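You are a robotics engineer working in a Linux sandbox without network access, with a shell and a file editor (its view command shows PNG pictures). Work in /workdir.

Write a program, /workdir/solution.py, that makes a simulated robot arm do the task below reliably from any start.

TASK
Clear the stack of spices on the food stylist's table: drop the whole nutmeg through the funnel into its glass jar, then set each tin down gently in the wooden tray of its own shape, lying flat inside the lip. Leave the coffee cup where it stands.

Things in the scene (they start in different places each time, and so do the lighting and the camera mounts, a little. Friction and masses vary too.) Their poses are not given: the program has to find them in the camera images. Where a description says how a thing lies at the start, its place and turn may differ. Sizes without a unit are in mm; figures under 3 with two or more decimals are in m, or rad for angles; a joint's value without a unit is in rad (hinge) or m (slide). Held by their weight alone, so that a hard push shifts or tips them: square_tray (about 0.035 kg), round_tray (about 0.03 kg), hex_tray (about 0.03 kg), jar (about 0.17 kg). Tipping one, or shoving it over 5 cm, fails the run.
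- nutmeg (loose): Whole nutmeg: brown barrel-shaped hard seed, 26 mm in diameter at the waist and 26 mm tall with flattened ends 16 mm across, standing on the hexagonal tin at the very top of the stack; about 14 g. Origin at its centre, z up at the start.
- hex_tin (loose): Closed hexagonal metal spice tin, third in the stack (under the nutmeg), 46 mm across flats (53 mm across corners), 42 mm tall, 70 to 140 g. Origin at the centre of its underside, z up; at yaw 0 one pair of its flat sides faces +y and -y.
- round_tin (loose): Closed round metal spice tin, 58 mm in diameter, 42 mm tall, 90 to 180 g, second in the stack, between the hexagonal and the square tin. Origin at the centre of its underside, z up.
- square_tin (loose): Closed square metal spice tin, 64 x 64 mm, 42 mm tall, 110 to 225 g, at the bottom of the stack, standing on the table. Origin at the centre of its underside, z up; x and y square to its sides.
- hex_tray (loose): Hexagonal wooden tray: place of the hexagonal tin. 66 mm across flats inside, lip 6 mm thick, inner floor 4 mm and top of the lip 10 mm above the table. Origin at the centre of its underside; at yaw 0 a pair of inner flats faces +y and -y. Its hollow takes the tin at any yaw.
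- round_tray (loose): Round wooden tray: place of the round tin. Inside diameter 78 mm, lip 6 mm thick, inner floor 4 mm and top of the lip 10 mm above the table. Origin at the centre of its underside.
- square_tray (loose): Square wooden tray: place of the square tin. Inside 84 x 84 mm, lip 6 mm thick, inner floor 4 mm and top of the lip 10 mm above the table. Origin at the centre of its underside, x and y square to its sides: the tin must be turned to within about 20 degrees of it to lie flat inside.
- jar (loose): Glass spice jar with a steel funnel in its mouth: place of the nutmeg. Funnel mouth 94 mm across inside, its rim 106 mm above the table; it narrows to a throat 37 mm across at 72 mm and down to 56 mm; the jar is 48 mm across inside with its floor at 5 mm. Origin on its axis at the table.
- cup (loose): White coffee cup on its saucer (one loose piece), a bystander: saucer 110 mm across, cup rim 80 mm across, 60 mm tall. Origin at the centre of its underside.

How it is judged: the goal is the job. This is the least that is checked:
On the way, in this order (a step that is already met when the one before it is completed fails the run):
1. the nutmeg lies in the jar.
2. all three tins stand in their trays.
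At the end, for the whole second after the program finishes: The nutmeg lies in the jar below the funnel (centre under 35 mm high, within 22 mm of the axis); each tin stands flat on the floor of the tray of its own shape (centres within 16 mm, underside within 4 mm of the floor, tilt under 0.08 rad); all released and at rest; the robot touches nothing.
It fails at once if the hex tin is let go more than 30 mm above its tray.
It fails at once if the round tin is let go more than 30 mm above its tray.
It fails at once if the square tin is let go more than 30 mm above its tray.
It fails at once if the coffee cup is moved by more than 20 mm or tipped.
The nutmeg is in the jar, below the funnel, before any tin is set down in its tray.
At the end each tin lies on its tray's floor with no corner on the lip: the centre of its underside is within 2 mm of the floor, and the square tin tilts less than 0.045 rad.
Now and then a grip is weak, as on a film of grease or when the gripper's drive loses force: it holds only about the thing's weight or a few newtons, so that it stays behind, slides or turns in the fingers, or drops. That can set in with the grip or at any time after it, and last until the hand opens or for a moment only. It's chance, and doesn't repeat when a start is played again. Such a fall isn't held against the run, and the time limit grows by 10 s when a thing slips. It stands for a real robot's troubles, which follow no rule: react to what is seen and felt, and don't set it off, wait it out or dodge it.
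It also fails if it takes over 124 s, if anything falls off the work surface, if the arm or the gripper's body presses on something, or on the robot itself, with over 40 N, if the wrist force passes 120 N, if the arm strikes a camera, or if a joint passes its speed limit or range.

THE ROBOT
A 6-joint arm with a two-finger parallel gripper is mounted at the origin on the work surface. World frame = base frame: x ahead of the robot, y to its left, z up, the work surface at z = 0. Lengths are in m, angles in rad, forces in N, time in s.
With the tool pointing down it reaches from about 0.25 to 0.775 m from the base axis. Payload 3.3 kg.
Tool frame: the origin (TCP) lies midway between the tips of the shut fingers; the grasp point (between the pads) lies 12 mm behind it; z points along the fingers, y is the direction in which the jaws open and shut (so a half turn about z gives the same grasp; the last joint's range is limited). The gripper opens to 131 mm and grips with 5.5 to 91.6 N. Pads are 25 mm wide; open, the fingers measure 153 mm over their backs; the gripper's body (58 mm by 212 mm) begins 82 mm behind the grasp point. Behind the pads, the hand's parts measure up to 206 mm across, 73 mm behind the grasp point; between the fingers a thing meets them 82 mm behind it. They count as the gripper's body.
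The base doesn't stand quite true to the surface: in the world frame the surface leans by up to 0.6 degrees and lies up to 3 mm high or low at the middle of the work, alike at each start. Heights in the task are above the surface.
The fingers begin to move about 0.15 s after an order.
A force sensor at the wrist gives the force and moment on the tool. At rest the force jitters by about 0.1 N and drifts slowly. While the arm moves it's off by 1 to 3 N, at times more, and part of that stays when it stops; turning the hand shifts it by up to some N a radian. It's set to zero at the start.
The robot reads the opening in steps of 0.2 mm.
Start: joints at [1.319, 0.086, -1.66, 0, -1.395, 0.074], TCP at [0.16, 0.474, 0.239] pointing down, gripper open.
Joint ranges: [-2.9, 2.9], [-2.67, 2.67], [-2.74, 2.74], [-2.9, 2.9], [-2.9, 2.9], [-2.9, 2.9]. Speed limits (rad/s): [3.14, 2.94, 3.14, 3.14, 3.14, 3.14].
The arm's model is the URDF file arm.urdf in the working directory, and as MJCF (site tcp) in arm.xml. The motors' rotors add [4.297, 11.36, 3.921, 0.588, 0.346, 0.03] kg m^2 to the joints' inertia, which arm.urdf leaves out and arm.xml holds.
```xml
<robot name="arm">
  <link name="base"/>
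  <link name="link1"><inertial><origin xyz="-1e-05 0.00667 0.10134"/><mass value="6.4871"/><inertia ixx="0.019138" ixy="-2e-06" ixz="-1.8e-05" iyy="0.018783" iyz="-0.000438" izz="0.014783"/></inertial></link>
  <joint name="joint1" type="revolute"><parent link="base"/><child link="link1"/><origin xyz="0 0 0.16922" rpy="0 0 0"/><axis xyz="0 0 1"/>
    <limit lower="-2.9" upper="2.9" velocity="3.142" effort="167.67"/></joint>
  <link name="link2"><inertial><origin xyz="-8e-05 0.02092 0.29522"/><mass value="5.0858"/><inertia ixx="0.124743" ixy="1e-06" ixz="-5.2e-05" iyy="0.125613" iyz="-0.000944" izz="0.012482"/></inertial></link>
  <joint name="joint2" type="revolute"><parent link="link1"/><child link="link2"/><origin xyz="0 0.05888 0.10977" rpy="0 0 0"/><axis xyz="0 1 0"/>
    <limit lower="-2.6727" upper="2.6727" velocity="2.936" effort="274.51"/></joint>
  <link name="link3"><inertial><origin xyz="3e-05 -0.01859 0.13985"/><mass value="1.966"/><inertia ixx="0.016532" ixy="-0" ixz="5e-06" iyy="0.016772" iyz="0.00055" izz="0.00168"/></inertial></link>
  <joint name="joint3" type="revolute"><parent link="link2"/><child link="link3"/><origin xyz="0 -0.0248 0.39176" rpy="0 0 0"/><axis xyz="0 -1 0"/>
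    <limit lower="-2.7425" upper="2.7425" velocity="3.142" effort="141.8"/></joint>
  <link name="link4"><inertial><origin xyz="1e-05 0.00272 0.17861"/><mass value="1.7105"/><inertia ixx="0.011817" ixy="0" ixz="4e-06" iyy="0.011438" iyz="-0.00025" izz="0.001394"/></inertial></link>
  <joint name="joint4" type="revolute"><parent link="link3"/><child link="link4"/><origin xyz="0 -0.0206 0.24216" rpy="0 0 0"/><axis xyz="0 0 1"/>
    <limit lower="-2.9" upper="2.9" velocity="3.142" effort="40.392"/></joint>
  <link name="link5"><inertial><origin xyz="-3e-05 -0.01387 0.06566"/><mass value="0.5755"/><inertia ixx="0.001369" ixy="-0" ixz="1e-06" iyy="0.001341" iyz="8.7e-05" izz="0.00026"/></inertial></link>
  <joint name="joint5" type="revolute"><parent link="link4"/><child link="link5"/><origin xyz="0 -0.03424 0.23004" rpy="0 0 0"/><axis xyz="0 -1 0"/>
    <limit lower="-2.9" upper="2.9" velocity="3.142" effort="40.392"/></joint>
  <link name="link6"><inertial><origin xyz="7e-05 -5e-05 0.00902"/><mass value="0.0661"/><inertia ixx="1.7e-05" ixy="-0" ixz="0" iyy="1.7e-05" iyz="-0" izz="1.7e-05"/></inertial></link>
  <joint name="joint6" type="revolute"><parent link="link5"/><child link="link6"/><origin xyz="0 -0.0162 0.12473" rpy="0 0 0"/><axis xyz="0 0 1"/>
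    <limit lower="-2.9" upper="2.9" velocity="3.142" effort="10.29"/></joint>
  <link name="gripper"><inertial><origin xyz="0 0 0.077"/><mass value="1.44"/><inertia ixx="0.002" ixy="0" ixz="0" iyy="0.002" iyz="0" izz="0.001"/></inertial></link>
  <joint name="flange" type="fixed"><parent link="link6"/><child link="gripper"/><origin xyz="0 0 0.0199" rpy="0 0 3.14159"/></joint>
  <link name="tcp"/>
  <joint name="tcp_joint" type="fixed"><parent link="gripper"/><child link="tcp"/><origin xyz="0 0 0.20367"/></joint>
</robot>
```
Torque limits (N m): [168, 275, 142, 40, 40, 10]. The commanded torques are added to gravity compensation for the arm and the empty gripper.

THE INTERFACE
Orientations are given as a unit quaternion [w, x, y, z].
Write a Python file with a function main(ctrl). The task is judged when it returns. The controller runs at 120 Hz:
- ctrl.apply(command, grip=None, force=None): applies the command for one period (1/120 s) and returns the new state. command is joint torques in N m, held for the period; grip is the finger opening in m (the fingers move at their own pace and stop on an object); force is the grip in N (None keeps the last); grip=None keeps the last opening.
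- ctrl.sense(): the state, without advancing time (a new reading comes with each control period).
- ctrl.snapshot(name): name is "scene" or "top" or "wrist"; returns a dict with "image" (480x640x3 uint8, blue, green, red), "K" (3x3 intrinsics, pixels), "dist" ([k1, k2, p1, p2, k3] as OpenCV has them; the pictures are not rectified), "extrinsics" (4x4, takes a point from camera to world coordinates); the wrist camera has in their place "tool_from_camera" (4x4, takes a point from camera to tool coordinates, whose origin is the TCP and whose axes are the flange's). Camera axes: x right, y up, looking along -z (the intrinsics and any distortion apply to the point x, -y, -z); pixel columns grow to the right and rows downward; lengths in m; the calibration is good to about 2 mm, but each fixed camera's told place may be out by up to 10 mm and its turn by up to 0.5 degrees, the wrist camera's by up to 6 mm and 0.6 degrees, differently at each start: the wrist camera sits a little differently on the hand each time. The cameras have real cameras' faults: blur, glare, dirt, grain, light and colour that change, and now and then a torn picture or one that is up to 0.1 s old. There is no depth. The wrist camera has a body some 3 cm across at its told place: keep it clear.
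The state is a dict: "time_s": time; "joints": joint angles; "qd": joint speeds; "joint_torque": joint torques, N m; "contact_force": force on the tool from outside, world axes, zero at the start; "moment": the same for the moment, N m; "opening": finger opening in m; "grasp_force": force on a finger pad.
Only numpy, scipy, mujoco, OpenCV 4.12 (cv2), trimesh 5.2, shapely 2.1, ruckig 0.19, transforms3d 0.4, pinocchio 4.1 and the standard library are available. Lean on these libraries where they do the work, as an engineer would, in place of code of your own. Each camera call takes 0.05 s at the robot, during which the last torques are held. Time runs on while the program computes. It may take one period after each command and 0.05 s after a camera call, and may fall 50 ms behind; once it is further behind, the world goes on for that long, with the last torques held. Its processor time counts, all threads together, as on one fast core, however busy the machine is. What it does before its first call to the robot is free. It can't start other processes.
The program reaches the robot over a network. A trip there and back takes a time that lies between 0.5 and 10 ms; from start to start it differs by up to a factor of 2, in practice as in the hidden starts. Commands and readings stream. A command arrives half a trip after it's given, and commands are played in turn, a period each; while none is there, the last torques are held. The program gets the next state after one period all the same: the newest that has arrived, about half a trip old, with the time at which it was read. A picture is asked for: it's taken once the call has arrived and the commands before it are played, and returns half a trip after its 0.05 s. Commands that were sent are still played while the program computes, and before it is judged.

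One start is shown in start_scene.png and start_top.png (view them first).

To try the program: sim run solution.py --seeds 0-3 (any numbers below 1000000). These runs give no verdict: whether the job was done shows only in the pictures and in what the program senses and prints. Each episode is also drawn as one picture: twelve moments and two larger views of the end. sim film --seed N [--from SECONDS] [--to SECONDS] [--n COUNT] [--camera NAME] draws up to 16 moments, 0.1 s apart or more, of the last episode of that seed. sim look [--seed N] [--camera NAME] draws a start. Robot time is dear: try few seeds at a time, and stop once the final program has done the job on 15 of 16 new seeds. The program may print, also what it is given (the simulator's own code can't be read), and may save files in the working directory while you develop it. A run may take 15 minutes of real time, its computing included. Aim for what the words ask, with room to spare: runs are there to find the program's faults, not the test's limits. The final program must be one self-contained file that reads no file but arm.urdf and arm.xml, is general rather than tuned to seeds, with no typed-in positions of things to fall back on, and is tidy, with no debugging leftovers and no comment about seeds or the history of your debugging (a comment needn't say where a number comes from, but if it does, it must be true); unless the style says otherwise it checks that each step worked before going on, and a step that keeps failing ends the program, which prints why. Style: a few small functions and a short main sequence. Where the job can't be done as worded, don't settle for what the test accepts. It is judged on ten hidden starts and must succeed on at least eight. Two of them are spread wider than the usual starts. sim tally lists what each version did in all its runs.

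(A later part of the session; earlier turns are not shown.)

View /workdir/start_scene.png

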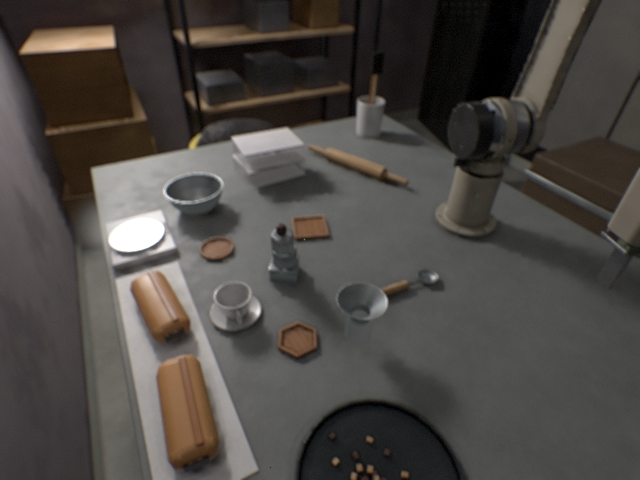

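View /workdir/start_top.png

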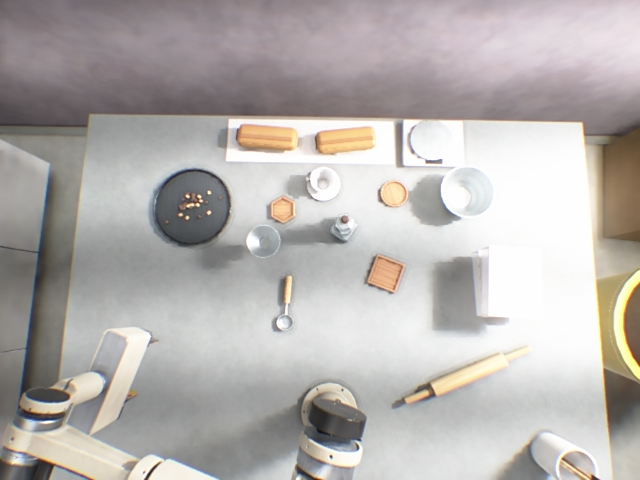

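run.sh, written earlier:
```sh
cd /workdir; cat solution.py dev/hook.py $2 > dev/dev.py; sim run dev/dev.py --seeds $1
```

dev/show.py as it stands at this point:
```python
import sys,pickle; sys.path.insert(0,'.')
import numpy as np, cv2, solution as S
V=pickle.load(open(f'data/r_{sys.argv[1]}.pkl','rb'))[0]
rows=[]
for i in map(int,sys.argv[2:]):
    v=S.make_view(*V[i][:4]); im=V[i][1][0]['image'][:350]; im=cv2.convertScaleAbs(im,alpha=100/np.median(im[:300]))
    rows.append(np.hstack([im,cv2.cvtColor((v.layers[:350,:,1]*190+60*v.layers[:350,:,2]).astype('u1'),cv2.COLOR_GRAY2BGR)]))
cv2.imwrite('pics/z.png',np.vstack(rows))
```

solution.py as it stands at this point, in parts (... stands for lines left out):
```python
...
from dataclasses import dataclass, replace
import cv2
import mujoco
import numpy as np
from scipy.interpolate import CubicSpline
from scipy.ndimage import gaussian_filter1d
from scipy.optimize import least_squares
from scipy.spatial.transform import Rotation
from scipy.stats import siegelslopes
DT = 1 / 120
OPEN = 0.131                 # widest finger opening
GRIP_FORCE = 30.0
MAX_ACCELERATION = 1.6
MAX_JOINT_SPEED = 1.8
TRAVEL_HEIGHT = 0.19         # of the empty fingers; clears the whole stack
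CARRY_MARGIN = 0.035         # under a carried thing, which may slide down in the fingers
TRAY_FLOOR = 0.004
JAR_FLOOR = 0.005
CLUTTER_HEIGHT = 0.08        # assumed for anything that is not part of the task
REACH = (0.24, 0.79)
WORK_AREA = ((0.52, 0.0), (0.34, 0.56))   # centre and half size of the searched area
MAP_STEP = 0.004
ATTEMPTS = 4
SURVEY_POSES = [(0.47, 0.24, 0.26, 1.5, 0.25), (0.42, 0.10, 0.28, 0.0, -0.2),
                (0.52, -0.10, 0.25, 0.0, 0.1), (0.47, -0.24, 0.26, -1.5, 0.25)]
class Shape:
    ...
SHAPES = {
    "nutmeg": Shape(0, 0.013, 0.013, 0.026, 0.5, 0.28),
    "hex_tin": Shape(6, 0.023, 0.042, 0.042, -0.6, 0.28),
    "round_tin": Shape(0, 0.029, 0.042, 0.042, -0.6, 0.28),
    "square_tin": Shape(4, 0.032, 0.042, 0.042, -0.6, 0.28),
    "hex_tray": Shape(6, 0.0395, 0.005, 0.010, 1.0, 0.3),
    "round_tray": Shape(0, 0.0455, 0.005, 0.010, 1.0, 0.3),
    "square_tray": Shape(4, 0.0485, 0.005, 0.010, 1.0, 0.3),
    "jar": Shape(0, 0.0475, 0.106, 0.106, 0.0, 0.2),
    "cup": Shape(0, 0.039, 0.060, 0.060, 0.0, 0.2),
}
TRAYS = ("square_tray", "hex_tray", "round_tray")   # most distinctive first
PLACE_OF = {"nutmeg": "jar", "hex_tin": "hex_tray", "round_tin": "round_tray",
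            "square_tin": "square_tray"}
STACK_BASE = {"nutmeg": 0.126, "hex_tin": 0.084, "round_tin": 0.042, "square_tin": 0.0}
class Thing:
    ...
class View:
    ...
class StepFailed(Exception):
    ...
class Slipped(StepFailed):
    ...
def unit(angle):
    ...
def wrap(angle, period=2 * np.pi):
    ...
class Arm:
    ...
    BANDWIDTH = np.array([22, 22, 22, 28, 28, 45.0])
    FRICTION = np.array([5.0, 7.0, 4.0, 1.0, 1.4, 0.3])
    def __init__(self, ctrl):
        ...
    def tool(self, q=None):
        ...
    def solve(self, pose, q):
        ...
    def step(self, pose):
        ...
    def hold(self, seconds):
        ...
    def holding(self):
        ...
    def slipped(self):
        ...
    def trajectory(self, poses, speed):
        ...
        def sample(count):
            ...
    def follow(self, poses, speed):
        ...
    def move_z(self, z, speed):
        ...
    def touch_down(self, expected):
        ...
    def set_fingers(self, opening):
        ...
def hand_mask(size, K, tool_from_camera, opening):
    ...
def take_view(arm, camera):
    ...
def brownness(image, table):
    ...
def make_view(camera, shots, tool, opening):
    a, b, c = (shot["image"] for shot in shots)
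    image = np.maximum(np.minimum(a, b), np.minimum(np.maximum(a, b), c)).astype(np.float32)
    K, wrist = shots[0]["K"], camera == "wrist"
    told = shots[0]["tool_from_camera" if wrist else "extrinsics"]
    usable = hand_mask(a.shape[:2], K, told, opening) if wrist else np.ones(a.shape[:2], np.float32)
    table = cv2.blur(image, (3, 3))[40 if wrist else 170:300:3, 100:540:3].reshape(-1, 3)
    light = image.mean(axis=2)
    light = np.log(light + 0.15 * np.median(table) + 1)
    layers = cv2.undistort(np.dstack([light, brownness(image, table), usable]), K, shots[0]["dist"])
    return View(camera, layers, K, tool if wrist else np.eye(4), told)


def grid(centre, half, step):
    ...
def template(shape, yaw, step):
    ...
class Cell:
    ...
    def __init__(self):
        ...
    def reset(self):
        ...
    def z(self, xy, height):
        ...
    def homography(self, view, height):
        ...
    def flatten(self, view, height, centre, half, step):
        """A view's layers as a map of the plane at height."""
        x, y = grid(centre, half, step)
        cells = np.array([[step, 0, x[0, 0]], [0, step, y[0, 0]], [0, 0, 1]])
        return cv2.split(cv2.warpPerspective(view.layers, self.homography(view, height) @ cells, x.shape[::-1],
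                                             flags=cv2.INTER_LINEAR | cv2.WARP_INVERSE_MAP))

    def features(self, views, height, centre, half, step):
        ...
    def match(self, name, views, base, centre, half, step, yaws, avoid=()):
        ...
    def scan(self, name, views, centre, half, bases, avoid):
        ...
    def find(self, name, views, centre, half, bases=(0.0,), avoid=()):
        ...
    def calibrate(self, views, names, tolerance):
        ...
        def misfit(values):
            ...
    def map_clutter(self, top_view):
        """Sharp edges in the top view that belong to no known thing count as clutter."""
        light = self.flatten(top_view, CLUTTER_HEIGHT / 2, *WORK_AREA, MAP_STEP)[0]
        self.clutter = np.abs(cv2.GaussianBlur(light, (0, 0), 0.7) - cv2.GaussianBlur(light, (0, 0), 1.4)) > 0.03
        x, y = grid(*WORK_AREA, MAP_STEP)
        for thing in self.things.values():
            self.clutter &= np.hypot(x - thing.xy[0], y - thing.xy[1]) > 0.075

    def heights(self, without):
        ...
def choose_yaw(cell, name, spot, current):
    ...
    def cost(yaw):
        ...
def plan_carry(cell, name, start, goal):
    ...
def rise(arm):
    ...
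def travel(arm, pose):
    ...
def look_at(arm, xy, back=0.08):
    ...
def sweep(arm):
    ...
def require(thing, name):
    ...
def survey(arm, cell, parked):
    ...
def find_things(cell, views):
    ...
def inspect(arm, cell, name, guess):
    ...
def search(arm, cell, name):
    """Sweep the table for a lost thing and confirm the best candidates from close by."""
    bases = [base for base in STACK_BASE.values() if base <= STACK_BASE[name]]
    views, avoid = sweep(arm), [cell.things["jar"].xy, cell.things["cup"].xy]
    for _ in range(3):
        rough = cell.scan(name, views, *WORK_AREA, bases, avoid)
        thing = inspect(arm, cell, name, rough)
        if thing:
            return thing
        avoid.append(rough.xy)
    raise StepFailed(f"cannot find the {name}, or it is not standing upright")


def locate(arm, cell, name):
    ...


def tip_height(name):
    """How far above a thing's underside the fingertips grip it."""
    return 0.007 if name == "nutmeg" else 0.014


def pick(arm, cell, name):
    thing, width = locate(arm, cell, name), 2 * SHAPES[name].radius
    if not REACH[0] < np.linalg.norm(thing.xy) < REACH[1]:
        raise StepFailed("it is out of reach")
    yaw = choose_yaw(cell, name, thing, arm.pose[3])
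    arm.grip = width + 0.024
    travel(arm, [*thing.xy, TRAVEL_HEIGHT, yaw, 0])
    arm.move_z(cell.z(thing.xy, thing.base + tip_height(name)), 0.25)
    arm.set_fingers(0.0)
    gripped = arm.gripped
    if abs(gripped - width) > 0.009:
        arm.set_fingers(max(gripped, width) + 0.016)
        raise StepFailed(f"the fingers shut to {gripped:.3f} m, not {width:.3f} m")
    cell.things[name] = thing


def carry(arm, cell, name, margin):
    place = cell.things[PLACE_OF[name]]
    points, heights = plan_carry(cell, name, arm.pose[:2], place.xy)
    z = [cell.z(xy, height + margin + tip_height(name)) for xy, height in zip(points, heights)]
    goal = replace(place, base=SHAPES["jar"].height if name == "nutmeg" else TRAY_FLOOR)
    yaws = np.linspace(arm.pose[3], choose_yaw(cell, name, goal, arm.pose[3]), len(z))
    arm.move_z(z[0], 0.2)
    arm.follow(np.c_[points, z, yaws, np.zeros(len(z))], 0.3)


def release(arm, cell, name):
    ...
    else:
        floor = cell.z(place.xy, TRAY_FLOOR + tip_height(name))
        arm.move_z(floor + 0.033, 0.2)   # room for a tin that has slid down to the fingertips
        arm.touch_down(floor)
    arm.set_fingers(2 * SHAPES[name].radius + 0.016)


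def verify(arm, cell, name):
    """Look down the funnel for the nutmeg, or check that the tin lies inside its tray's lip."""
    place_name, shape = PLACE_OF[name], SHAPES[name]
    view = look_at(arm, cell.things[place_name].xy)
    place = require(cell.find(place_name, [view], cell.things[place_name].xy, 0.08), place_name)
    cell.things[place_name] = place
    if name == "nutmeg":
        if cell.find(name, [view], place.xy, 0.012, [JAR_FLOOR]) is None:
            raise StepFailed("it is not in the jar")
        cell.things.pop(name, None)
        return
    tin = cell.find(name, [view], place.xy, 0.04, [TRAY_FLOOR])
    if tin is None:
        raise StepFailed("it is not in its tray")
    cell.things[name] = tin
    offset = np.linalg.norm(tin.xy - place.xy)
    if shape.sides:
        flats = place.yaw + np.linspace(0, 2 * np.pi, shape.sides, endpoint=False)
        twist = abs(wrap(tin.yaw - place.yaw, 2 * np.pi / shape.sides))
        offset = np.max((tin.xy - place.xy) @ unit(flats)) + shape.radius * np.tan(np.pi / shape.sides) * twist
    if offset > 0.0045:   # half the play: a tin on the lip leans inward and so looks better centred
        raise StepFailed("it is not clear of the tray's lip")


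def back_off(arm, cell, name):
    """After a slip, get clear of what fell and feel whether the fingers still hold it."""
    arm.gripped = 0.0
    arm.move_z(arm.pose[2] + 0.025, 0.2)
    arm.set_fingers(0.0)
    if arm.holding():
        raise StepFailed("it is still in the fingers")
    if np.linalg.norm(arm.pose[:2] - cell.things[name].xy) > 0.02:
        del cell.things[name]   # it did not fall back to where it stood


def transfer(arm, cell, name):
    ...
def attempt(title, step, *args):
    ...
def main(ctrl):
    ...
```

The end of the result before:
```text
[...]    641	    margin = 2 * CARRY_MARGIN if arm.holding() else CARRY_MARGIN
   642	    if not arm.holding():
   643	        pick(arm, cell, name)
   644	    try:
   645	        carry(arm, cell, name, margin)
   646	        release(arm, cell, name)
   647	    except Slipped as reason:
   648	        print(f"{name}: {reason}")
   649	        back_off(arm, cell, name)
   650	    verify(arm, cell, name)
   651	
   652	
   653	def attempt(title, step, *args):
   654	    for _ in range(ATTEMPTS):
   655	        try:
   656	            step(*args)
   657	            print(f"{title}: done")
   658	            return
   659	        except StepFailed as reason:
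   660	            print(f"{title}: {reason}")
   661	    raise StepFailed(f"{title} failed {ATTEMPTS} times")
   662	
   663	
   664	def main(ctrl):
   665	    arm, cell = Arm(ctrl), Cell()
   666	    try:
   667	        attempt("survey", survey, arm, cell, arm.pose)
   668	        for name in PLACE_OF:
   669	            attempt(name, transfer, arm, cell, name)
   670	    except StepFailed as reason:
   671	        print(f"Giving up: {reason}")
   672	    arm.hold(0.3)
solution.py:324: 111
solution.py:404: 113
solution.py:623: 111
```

```bash
cd /workdir; python3 - <<'E'
s=open('solution.py').read()
def rep(a,b):
    global s
    assert s.count(a)==1,a
    s=s.replace(a,b)
rep("""    views, avoid = sweep(arm), [cell.things["jar"].xy, cell.things["cup"].xy]
""","""    avoid = [thing.xy for other, thing in cell.things.items()
             if other in ("jar", "cup") or thing.base == TRAY_FLOOR]
    views = sweep(arm)
""")
rep("""        self.clutter = np.abs(cv2.GaussianBlur(light, (0, 0), 0.7) - cv2.GaussianBlur(light, (0, 0), 1.4)) > 0.03
""","""        detail = cv2.GaussianBlur(light, (0, 0), 0.7) - cv2.GaussianBlur(light, (0, 0), 1.4)
        self.clutter = np.abs(detail) > 0.03
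""")
rep("""        return cv2.split(cv2.warpPerspective(view.layers, self.homography(view, height) @ cells, x.shape[::-1],
                                             flags=cv2.INTER_LINEAR | cv2.WARP_INVERSE_MAP))
""","""        return cv2.split(cv2.warpPerspective(view.layers, self.homography(view, height) @ cells,
                                             x.shape[::-1], flags=cv2.INTER_LINEAR | cv2.WARP_INVERSE_MAP))
""")
rep("""    table = cv2.blur(image, (3, 3))[40 if wrist else 170:300:3, 100:540:3].reshape(-1, 3)
""","""    rows = slice(40 if wrist else 170, 300, 3)   # the part of the picture that is mostly table
    table = cv2.blur(image, (3, 3))[rows, 100:540:3].reshape(-1, 3)
""")
rep("""    gripped = arm.gripped
    if abs(gripped - width) > 0.009:
        arm.set_fingers(max(gripped, width) + 0.016)
        raise StepFailed(f"the fingers shut to {gripped:.3f} m, not {width:.3f} m")
""","""    if abs(arm.gripped - width) > 0.009:
        reason = f"the fingers shut to {arm.gripped:.3f} m, not {width:.3f} m"
        arm.set_fingers(max(arm.gripped, width) + 0.016)
        raise StepFailed(reason)
""")
a=s.index('def verify'); b=s.index('def back_off')
s=s[:a]+'''def play_used(shape, tin, tray):
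    """How far a tin's outline is shifted towards its tray's lip."""
    if not shape.sides:
        return np.linalg.norm(tin.xy - tray.xy)
    flats = tray.yaw + np.linspace(0, 2 * np.pi, shape.sides, endpoint=False)
    twist = abs(wrap(tin.yaw - tray.yaw, 2 * np.pi / shape.sides))
    return np.max((tin.xy - tray.xy) @ unit(flats)) + shape.radius * np.tan(np.pi / shape.sides) * twist


def verify(arm, cell, name):
    """Look down the funnel for the nutmeg, or check that the tin lies inside its tray's lip."""
    place_name = PLACE_OF[name]
    view = look_at(arm, cell.things[place_name].xy)
    place = require(cell.find(place_name, [view], cell.things[place_name].xy, 0.08), place_name)
    cell.things[place_name] = place
    half, floor = (0.012, JAR_FLOOR) if name == "nutmeg" else (0.04, TRAY_FLOOR)
    thing = cell.find(name, [view], place.xy, half, [floor])
    if thing is None:
        raise StepFailed(f"it is not in the {place_name}")
    cell.things[name] = thing
    # Under half of the real play, since a tin on the lip leans inward and so looks better centred.
    if name != "nutmeg" and play_used(SHAPES[name], thing, place) > 0.0045:
        raise StepFailed("it is not clear of the tray's lip")


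'''+s[b:]
rep("def pick(arm, cell, name):\n",'def pick(arm, cell, name):\n    """Grip a thing across its flats and check its width."""\n')
rep("def carry(arm, cell, name, margin):\n",'def carry(arm, cell, name, margin):\n    """Take the held thing to above its place, margin above whatever it passes."""\n')
open('solution.py','w').write(s)
E
sed -n 296,388p solution.py; sim run solution.py --seeds 100-105
```

```text


class Cell:
    """What is known about the work cell: calibration, things and clutter."""

    def __init__(self):
        self.reset()

    def reset(self):
        self.correction = {"wrist": np.zeros(6), "top": np.zeros(6)}   # shift, rotation vector
        self.plane = np.zeros(3)                                        # height, slopes in x and y
        self.things, self.clutter = {}, None

    def z(self, xy, height):
        """World z of a point at height above the table."""
        return height + self.plane[0] + self.plane[1:] @ np.subtract(xy, WORK_AREA[0])

    def homography(self, view, height):
        """Takes world (x, y, 1) at height above the table to pixels."""
        fix = np.eye(4)
        fix[:3, 3] = self.correction[view.camera][:3]
        fix[:3, :3] = cv2.Rodrigues(self.correction[view.camera][3:])[0]
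        lift = np.array([[1, 0, 0], [0, 1, 0], [*self.plane[1:], self.z((0, 0), height)], [0, 0, 1]])
        return view.K @ np.diag([1, -1, -1]) @ np.linalg.inv(view.mount @ view.told @ fix)[:3] @ lift

    def flatten(self, view, height, centre, half, step):
        """A view's layers as a map of the plane at height."""
        x, y = grid(centre, half, step)
        cells = np.array([[step, 0, x[0, 0]], [0, step, y[0, 0]], [0, 0, 1]])
        return cv2.split(cv2.warpPerspective(view.layers, self.homography(view, height) @ cells,
                                             x.shape[::-1], flags=cv2.INTER_LINEAR | cv2.WARP_INVERSE_MAP))

    def features(self, views, height, centre, half, step):
        """Map of edge direction (doubled angle) and brownness, averaged over the views."""
        total, count = 0, 0
        for view in views:
            light, brown, usable = self.flatten(view, height, centre, half, step)
            usable = cv2.erode((usable > 0.99).astype(np.float32), np.ones((5, 5)))
            gx, gy = (cv2.Sobel(light, -1, *d, scale=1 / 8) for d in ((1, 0), (0, 1)))
            size = cv2.magnitude(gx, gy) + 1e-6
            weight = usable / (size * (size + 0.02))
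            total += np.dstack([weight * (gx * gx - gy * gy), weight * 2 * gx * gy, usable * brown])
            count += usable
        return total / np.maximum(count, (len(views) + 1) / 2)[..., None]

    def match(self, name, views, base, centre, half, step, yaws, avoid=()):
        """Best fit of a thing's outline within half of centre, away from the points to avoid."""
        shape = SHAPES[name]
        x, y = grid(centre, half, step)
        kernels = [template(shape, yaw, step) for yaw in (yaws if shape.sides else [0])]
        border = len(kernels[0]) // 2
        field = self.features(views, base + shape.level, centre,
                              (np.array(x.shape[::-1]) // 2 + border) * step, step)
        scores = np.array([cv2.matchTemplate(field, k, cv2.TM_CCORR) for k in kernels])
        for point in avoid:
            scores[:, np.hypot(x - point[0], y - point[1]) < 0.05] = 0
        scores[:, np.hypot(x, y) > REACH[1] + 0.02] = 0
        turn, row, column = np.unravel_index(scores.argmax(), scores.shape)
        best = scores[turn, row, column]
        near = np.hypot(x - x[row, column], y - y[row, column]) < 2.1 * step
        weight = np.maximum(scores[turn][near] - 0.8 * best, 0) + 1e-9
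        xy = np.array([x[near] @ weight, y[near] @ weight]) / weight.sum()
        return Thing(xy, yaws[turn], base, float(best))

    def scan(self, name, views, centre, half, bases, avoid):
        """The best coarse fit over all yaws and the possible base heights."""
        yaws = np.arange(0, 2 * np.pi / max(SHAPES[name].sides, 1), np.pi / 24)
        return max((self.match(name, views, base, centre, half, 0.002, yaws, avoid) for base in bases),
                   key=lambda thing: thing.score)

    def find(self, name, views, centre, half, bases=(0.0,), avoid=()):
        """A scan followed by a fine fit; None if the thing is not seen."""
        rough = self.scan(name, views, centre, half, bases, avoid)
        fine = self.match(name, views, rough.base, rough.xy, 0.006, 0.001,
                          rough.yaw + np.linspace(-0.12, 0.12, 13))
        return fine if fine.score > SHAPES[name].min_score else None

    def calibrate(self, views, names, tolerance):
        """Adjust the cameras and the table's plane until all views agree on the named things."""
        sightings = []
        for index, name in enumerate(names):
            found = [(view, self.find(name, [view], self.things[name].xy, tolerance)) for view in views]
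            best = max((seen.score for _, seen in found if seen), default=0)
            for view, seen in found:
                if seen and seen.score > 0.7 * best:
                    pixel = self.homography(view, SHAPES[name].level) @ [*seen.xy, 1]
                    noise = 0.0005 + 0.005 * (1 - seen.score / best)
                    sightings.append((view, index, pixel, noise))
        spread = np.r_[[0.003] * 3, [0.005] * 3, [0.006] * 3, [0.005] * 3, 0.002, 0.005, 0.005]
        start = np.array([self.things[name].xy for name in names])

        def misfit(values):
            wrist, top, self.plane = np.split(values[:15] * spread, [6, 12])
seed 100: ran (68.01 s, 4.78 s of it while the program computed)
  peaks (forces smoothed over 0.04 s; joint_speed as a share of its limit): {'wrist_N': 9.48, 'joint_speed': 0.58}
  printed:
    survey: done
    nutmeg: done
    hex_tin: done
    round_tin: slipped in the fingers
    round_tin: it is not in the round_tray
    round_tin: done
    square_tin: done
seed 101: ran (67.95 s, 4.95 s of it while the program computed)
  peaks (forces smoothed over 0.04 s; joint_speed as a share of its limit): {'wrist_N': 9.74, 'joint_speed': 0.57}
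  printed:
    survey: done
    nutmeg: done
    hex_tin: done
    round_tin: slipped in the fingers
    round_tin: it is not in the round_tray
    round_tin: done
    square_tin: done
seed 102: ran (64.17 s, 5.78 s of it while the program computed)
  peaks (forces smoothed over 0.04 s; joint_speed as a share of its limit): {'wrist_N': 8.61, 'joint_speed': 0.57}
  printed:
    survey: done
    nutmeg: done
    hex_tin: done
    round_tin: done
    square_tin: done
seed 103: ran (58.22 s, 4.44 s of it while the program computed)
  peaks (forces smoothed over 0.04 s; joint_speed as a share of its limit): {'wrist_N': 10.52, 'joint_speed': 0.57}
  printed:
    survey: done
    nutmeg: done
    hex_tin: done
    round_tin: done
    square_tin: done
seed 104: ran (90.98 s, 6.58 s of it while the program computed)
  peaks (forces smoothed over 0.04 s; joint_speed as a share of its limit): {'wrist_N': 25.09, 'joint_speed': 0.57}
  printed:
    survey: done
    nutmeg: done
    hex_tin: bumped into something
    hex_tin: the fingers shut to 0.000 m, not 0.046 m
    hex_tin: done
    round_tin: done
    square_tin: done
seed 105: ran (60.15 s, 5.7 s of it while the program computed)
  peaks (forces smoothed over 0.04 s; joint_speed as a share of its limit): {'wrist_N': 10.75, 'joint_speed': 0.57}
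  printed:
    survey: done
    nutmeg: done
    hex_tin: done
    round_tin: done
    square_tin: done
seed 100 drawn, picture: /workdir/pics/film_30_100.png
seed 101 drawn, picture: /workdir/pics/film_30_101.png
seed 102 drawn, picture: /workdir/pics/film_30_102.png
seed 103 drawn, picture: /workdir/pics/film_30_103.png
seed 104 drawn, picture: /workdir/pics/film_30_104.png
seed 105 drawn, picture: /workdir/pics/film_30_105.png
6 run
```

```bash
cd /workdir; cat > dev/ends.py <<'E'
import sys,cv2,glob,os,numpy as np
ims=[]
for s in sys.argv[1:]:
    f=max(glob.glob(f'pics/film_*_{s}.png'),key=os.path.getmtime); i=cv2.imread(f)[675:]
    top=cv2.resize(i[130:330,740:1080],None,fx=1.6,fy=1.6,interpolation=cv2.INTER_CUBIC); w=i[:320,130:470]
    t=np.hstack([w,top]); cv2.putText(t,s,(5,25),0,0.8,(0,255,255),2); ims.append(t)
if len(ims)%2: ims.append(ims[0]*0)
cv2.imwrite('pics/z.png',np.vstack([np.hstack(ims[k:k+2]) for k in range(0,len(ims),2)]))
E
python3 dev/ends.py 100 101 102 103 104 105; sim film --seed 104 --from 22 --to 30 --n 16 --camera wrist
```

View /workdir/pics/z.png

View /workdir/pics/film_30_104.png

```text
picture: /workdir/pics/part_2_104.png
```

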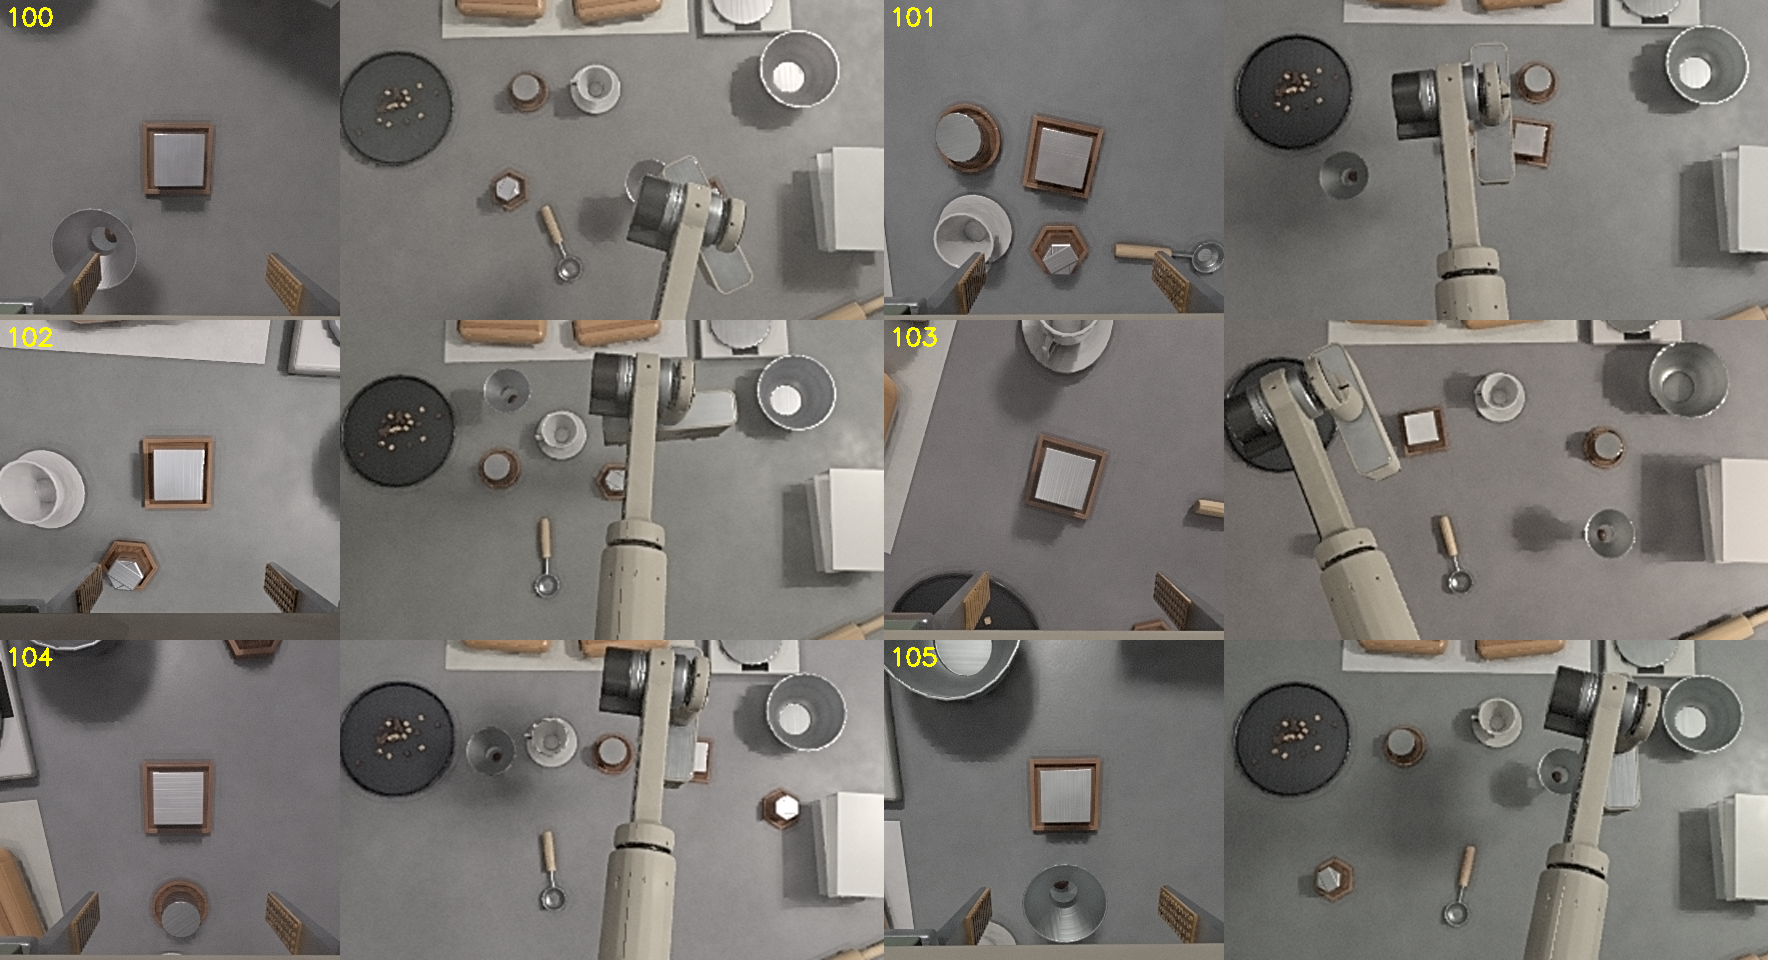

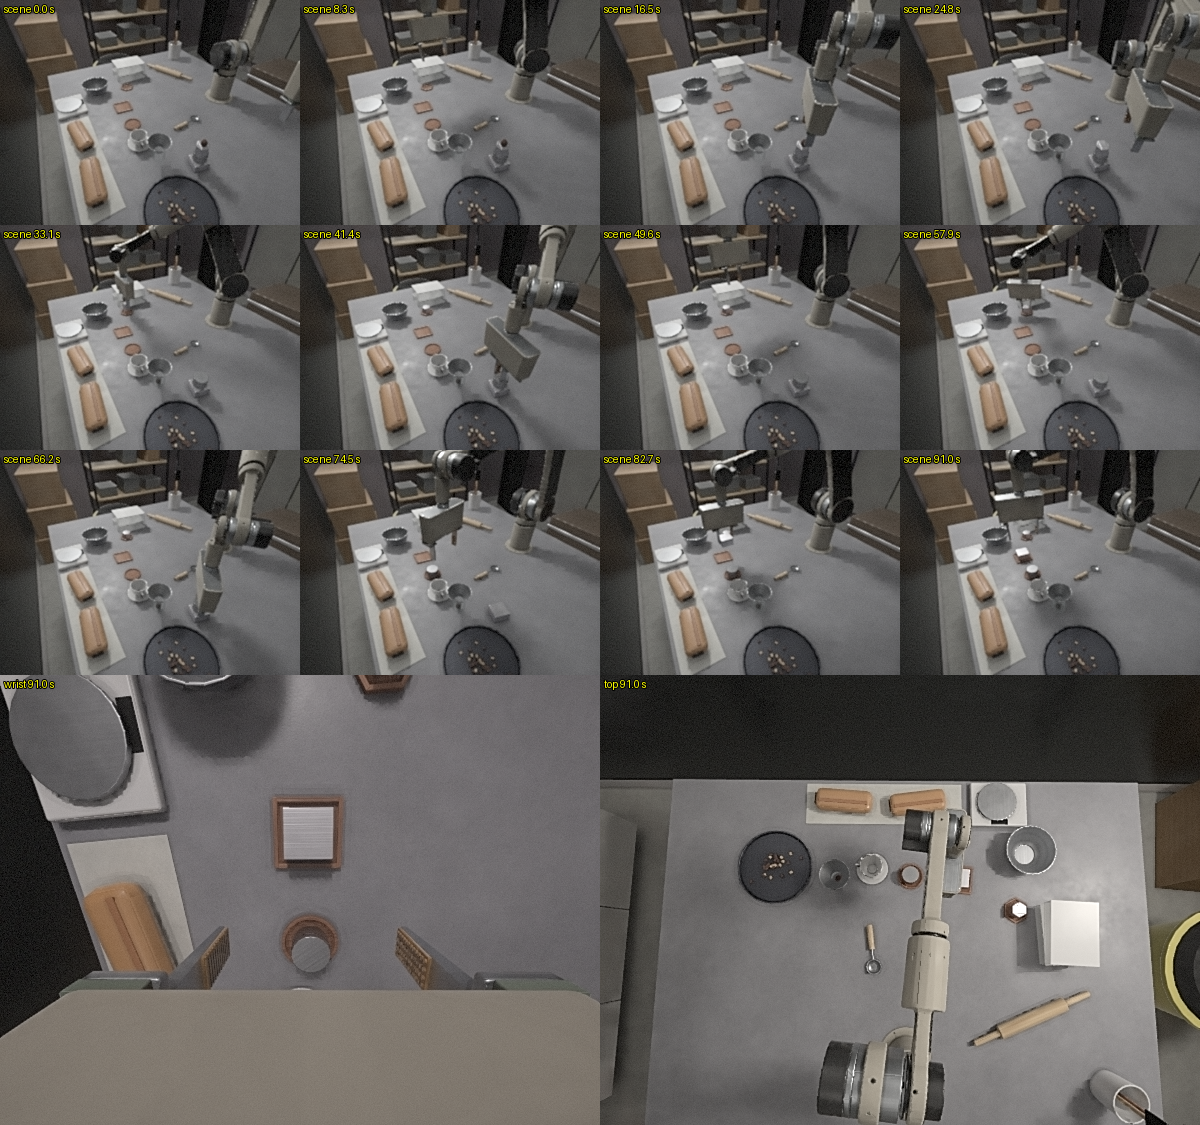

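```bash
cd /workdir; sim film --seed 104 --from 33 --to 38 --n 12 --camera top; sim film --seed 104 --from 33 --to 38 --n 12 --camera wrist
```

View /workdir/pics/part_3_104.png

View /workdir/pics/part_4_104.png

```text
picture: /workdir/pics/part_3_104.png
picture: /workdir/pics/part_4_104.png
```

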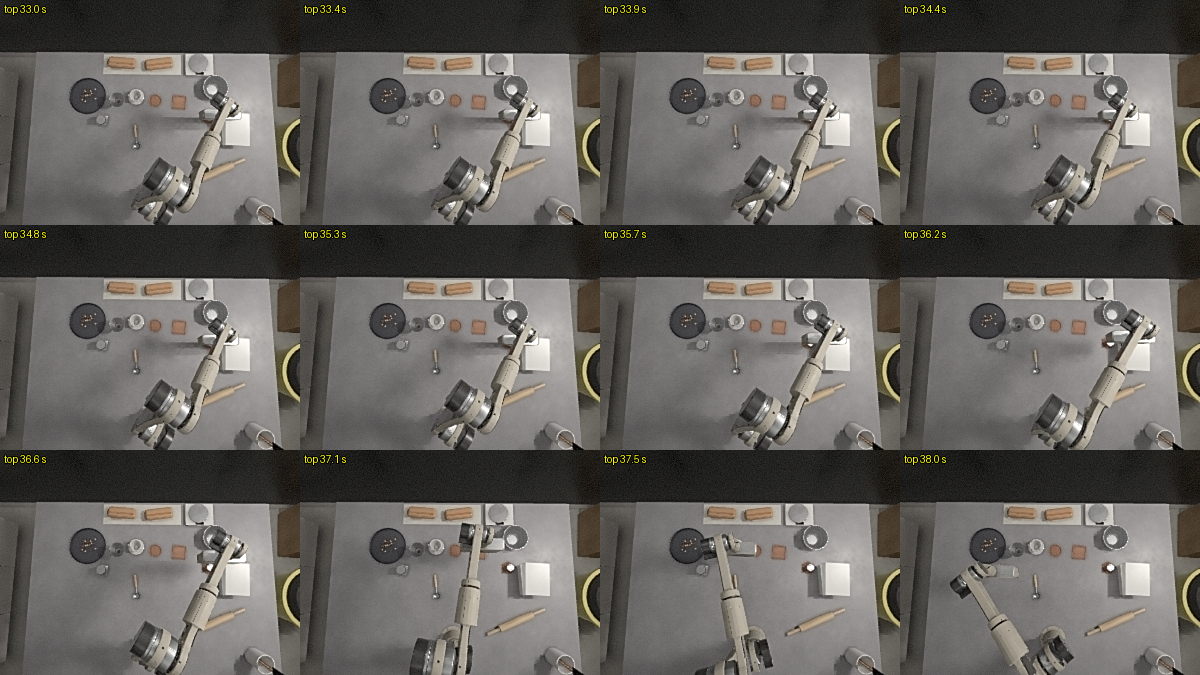

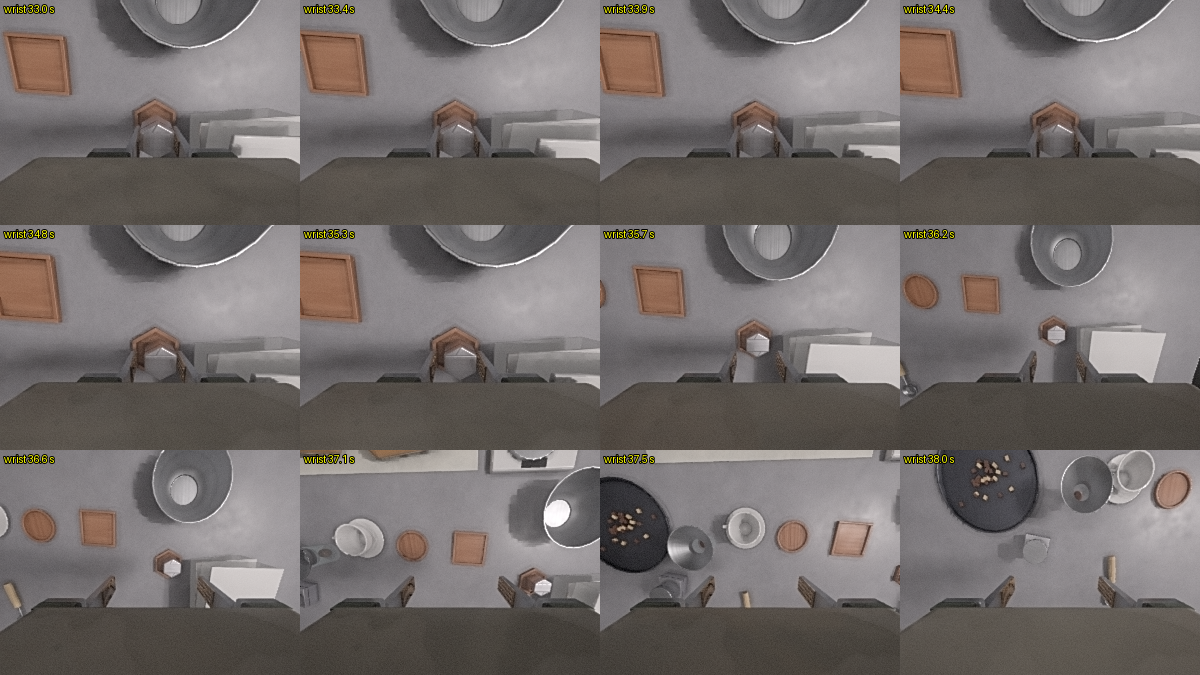

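```bash
cd /workdir; bash dev/run.sh 104 | tee /tmp/o.txt; k=$(grep -oP 'id \K\d+' /tmp/o.txt); cat > dev/off8.py <<'E'
import sys,pickle,time,glob; sys.path.insert(0,'.')
import numpy as np, cv2, solution as S
rows=[]
lut=np.array([[0,0,0],[0,0,0],[0,0,0],[255,0,0],[0,200,0],[0,255,255],[0,0,255],[255,255,255]],'u1')
for k in sys.argv[1:]:
    V,L,corr,plane,F=pickle.load(open(f'data/r_{k}.pkl','rb')); vs=[S.make_view(*v[:4]) for v in V[:5]]
    c=S.Cell(); S.find_things(c,vs); x,y,h=c.heights(None)
    row=[cv2.cvtColor((h*1600).astype('u1'),8)]
    for v in (vs[0],vs[2],vs[4]):
        l=c.flatten(v,0.1,*S.WORK_AREA,0.004)[0]; row.append(cv2.cvtColor(((l-np.median(l[l>0]))*100+128).clip(0,255).astype('u1'),8))
    for z in (0.06,0.08,0.09,0.10,0.11,0.12,0.13):
        f=c.features(vs,z,*S.WORK_AREA,0.002); m=cv2.GaussianBlur(f,(0,0),1.0); m=np.hypot(m[...,0],m[...,1])[::2,::2]
        row.append(lut[(m*10).clip(0,7).astype(int)])
    rows.append(np.hstack(row))
cv2.imwrite('pics/z.png',np.vstack(rows))
E
python3 dev/off8.py $k 350239 343292 370864
```

View /workdir/pics/z.png

```text
seed 104: ran (94.78 s, 4.64 s of it while the program computed)
  peaks (forces smoothed over 0.04 s; joint_speed as a share of its limit): {'wrist_N': 23.97, 'joint_speed': 0.58}
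  printed:
    survey: done
      14.3 nutmeg n2 [0.4591 0.3459] yaw -0.12 b 0.126 s 0.77 d [-0.096   2.2368]
    nutmeg: slipped in the fingers
      17.7 jar n1 [0.586  0.2347] yaw -0.12 b 0.0 s 0.73 d [-0.0952  0.1938]
      17.7 nutmeg n1 None
    nutmeg: it is not in the jar
      19.9 nutmeg n2 [0.4576 0.3444] yaw -0.12 b 0.126 s 0.77 d [-1.5252 -1.5124]
      26.7 jar n1 [0.5861 0.2347] yaw -0.12 b 0.0 s 0.75 d [0.0202 0.0756]
      26.7 nutmeg n1 [0.5867 0.2352] yaw -0.12 b 0.005 s 0.70 d [0.6208 0.4817]
    nutmeg: done
      28.9 hex_tin n2 [0.4585 0.3427] yaw 0.13 b 0.084 s 0.60 d [-0.7368 -0.909 ]
      touch 6.7 mm, open 0.0459 F [-1.323   2.8285 10.274 ]
    hex_tin: bumped into something
      43.0 hex_tin n2 [0.4703 0.3433] yaw 0.33 b 0.084 s 0.31 d [11.7811  0.5843]
    hex_tin: the fingers shut to 0.000 m, not 0.046 m
      55.3 hex_tin n2 [ 0.4807 -0.3832] yaw 0.52 b 0.0 s 0.79 d [0.7806 1.8391]
      touch -3.7 mm, open 0.0459 F [-0.6511  1.0368  7.2101]
      64.0 hex_tray n1 [ 0.4806 -0.3821] yaw 0.50 b 0.0 s 0.79 d [ 0.4668 -0.0026]
      64.0 hex_tin n1 [ 0.4805 -0.3827] yaw 0.48 b 0.004 s 0.77 d [-0.1551 -0.5241]
    hex_tin: done
      67.9 round_tin n2 [0.4585 0.3411] yaw -0.12 b 0.042 s 0.46 d [-0.7222 -2.5655]
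      touch -2.5 mm, open 0.0576 F [-0.1115 -0.0184  2.5781]
      78.1 round_tray n1 [ 0.5992 -0.0153] yaw -0.12 b 0.0 s 0.78 d [-0.0256  0.3129]
      78.1 round_tin n1 [ 0.5992 -0.0147] yaw -0.12 b 0.004 s 0.63 d [-0.0666  0.5728]
    round_tin: done
      80.7 square_tin n2 [0.4611 0.3436] yaw 1.35 b 0.0 s 0.76 d [ 1.8905 -0.0138]
      touch -2.3 mm, open 0.0640 F [0.0138 1.1384 3.7509]
      93.0 square_tray n1 [ 0.5887 -0.1824] yaw 1.48 b 0.0 s 0.80 d [0.0025 0.7989]
      93.0 square_tin n1 [ 0.5894 -0.1831] yaw 1.48 b 0.004 s 0.82 d [ 0.7377 -0.6449]
    square_tin: done
    id 377668 [ 0.0016  0.0027 -0.0012  0.0018  0.0025 -0.0024] [ 0.0021  0.0001 -0.0031]
seed 104 drawn, picture: /workdir/pics/film_31_104.png
1 run
```

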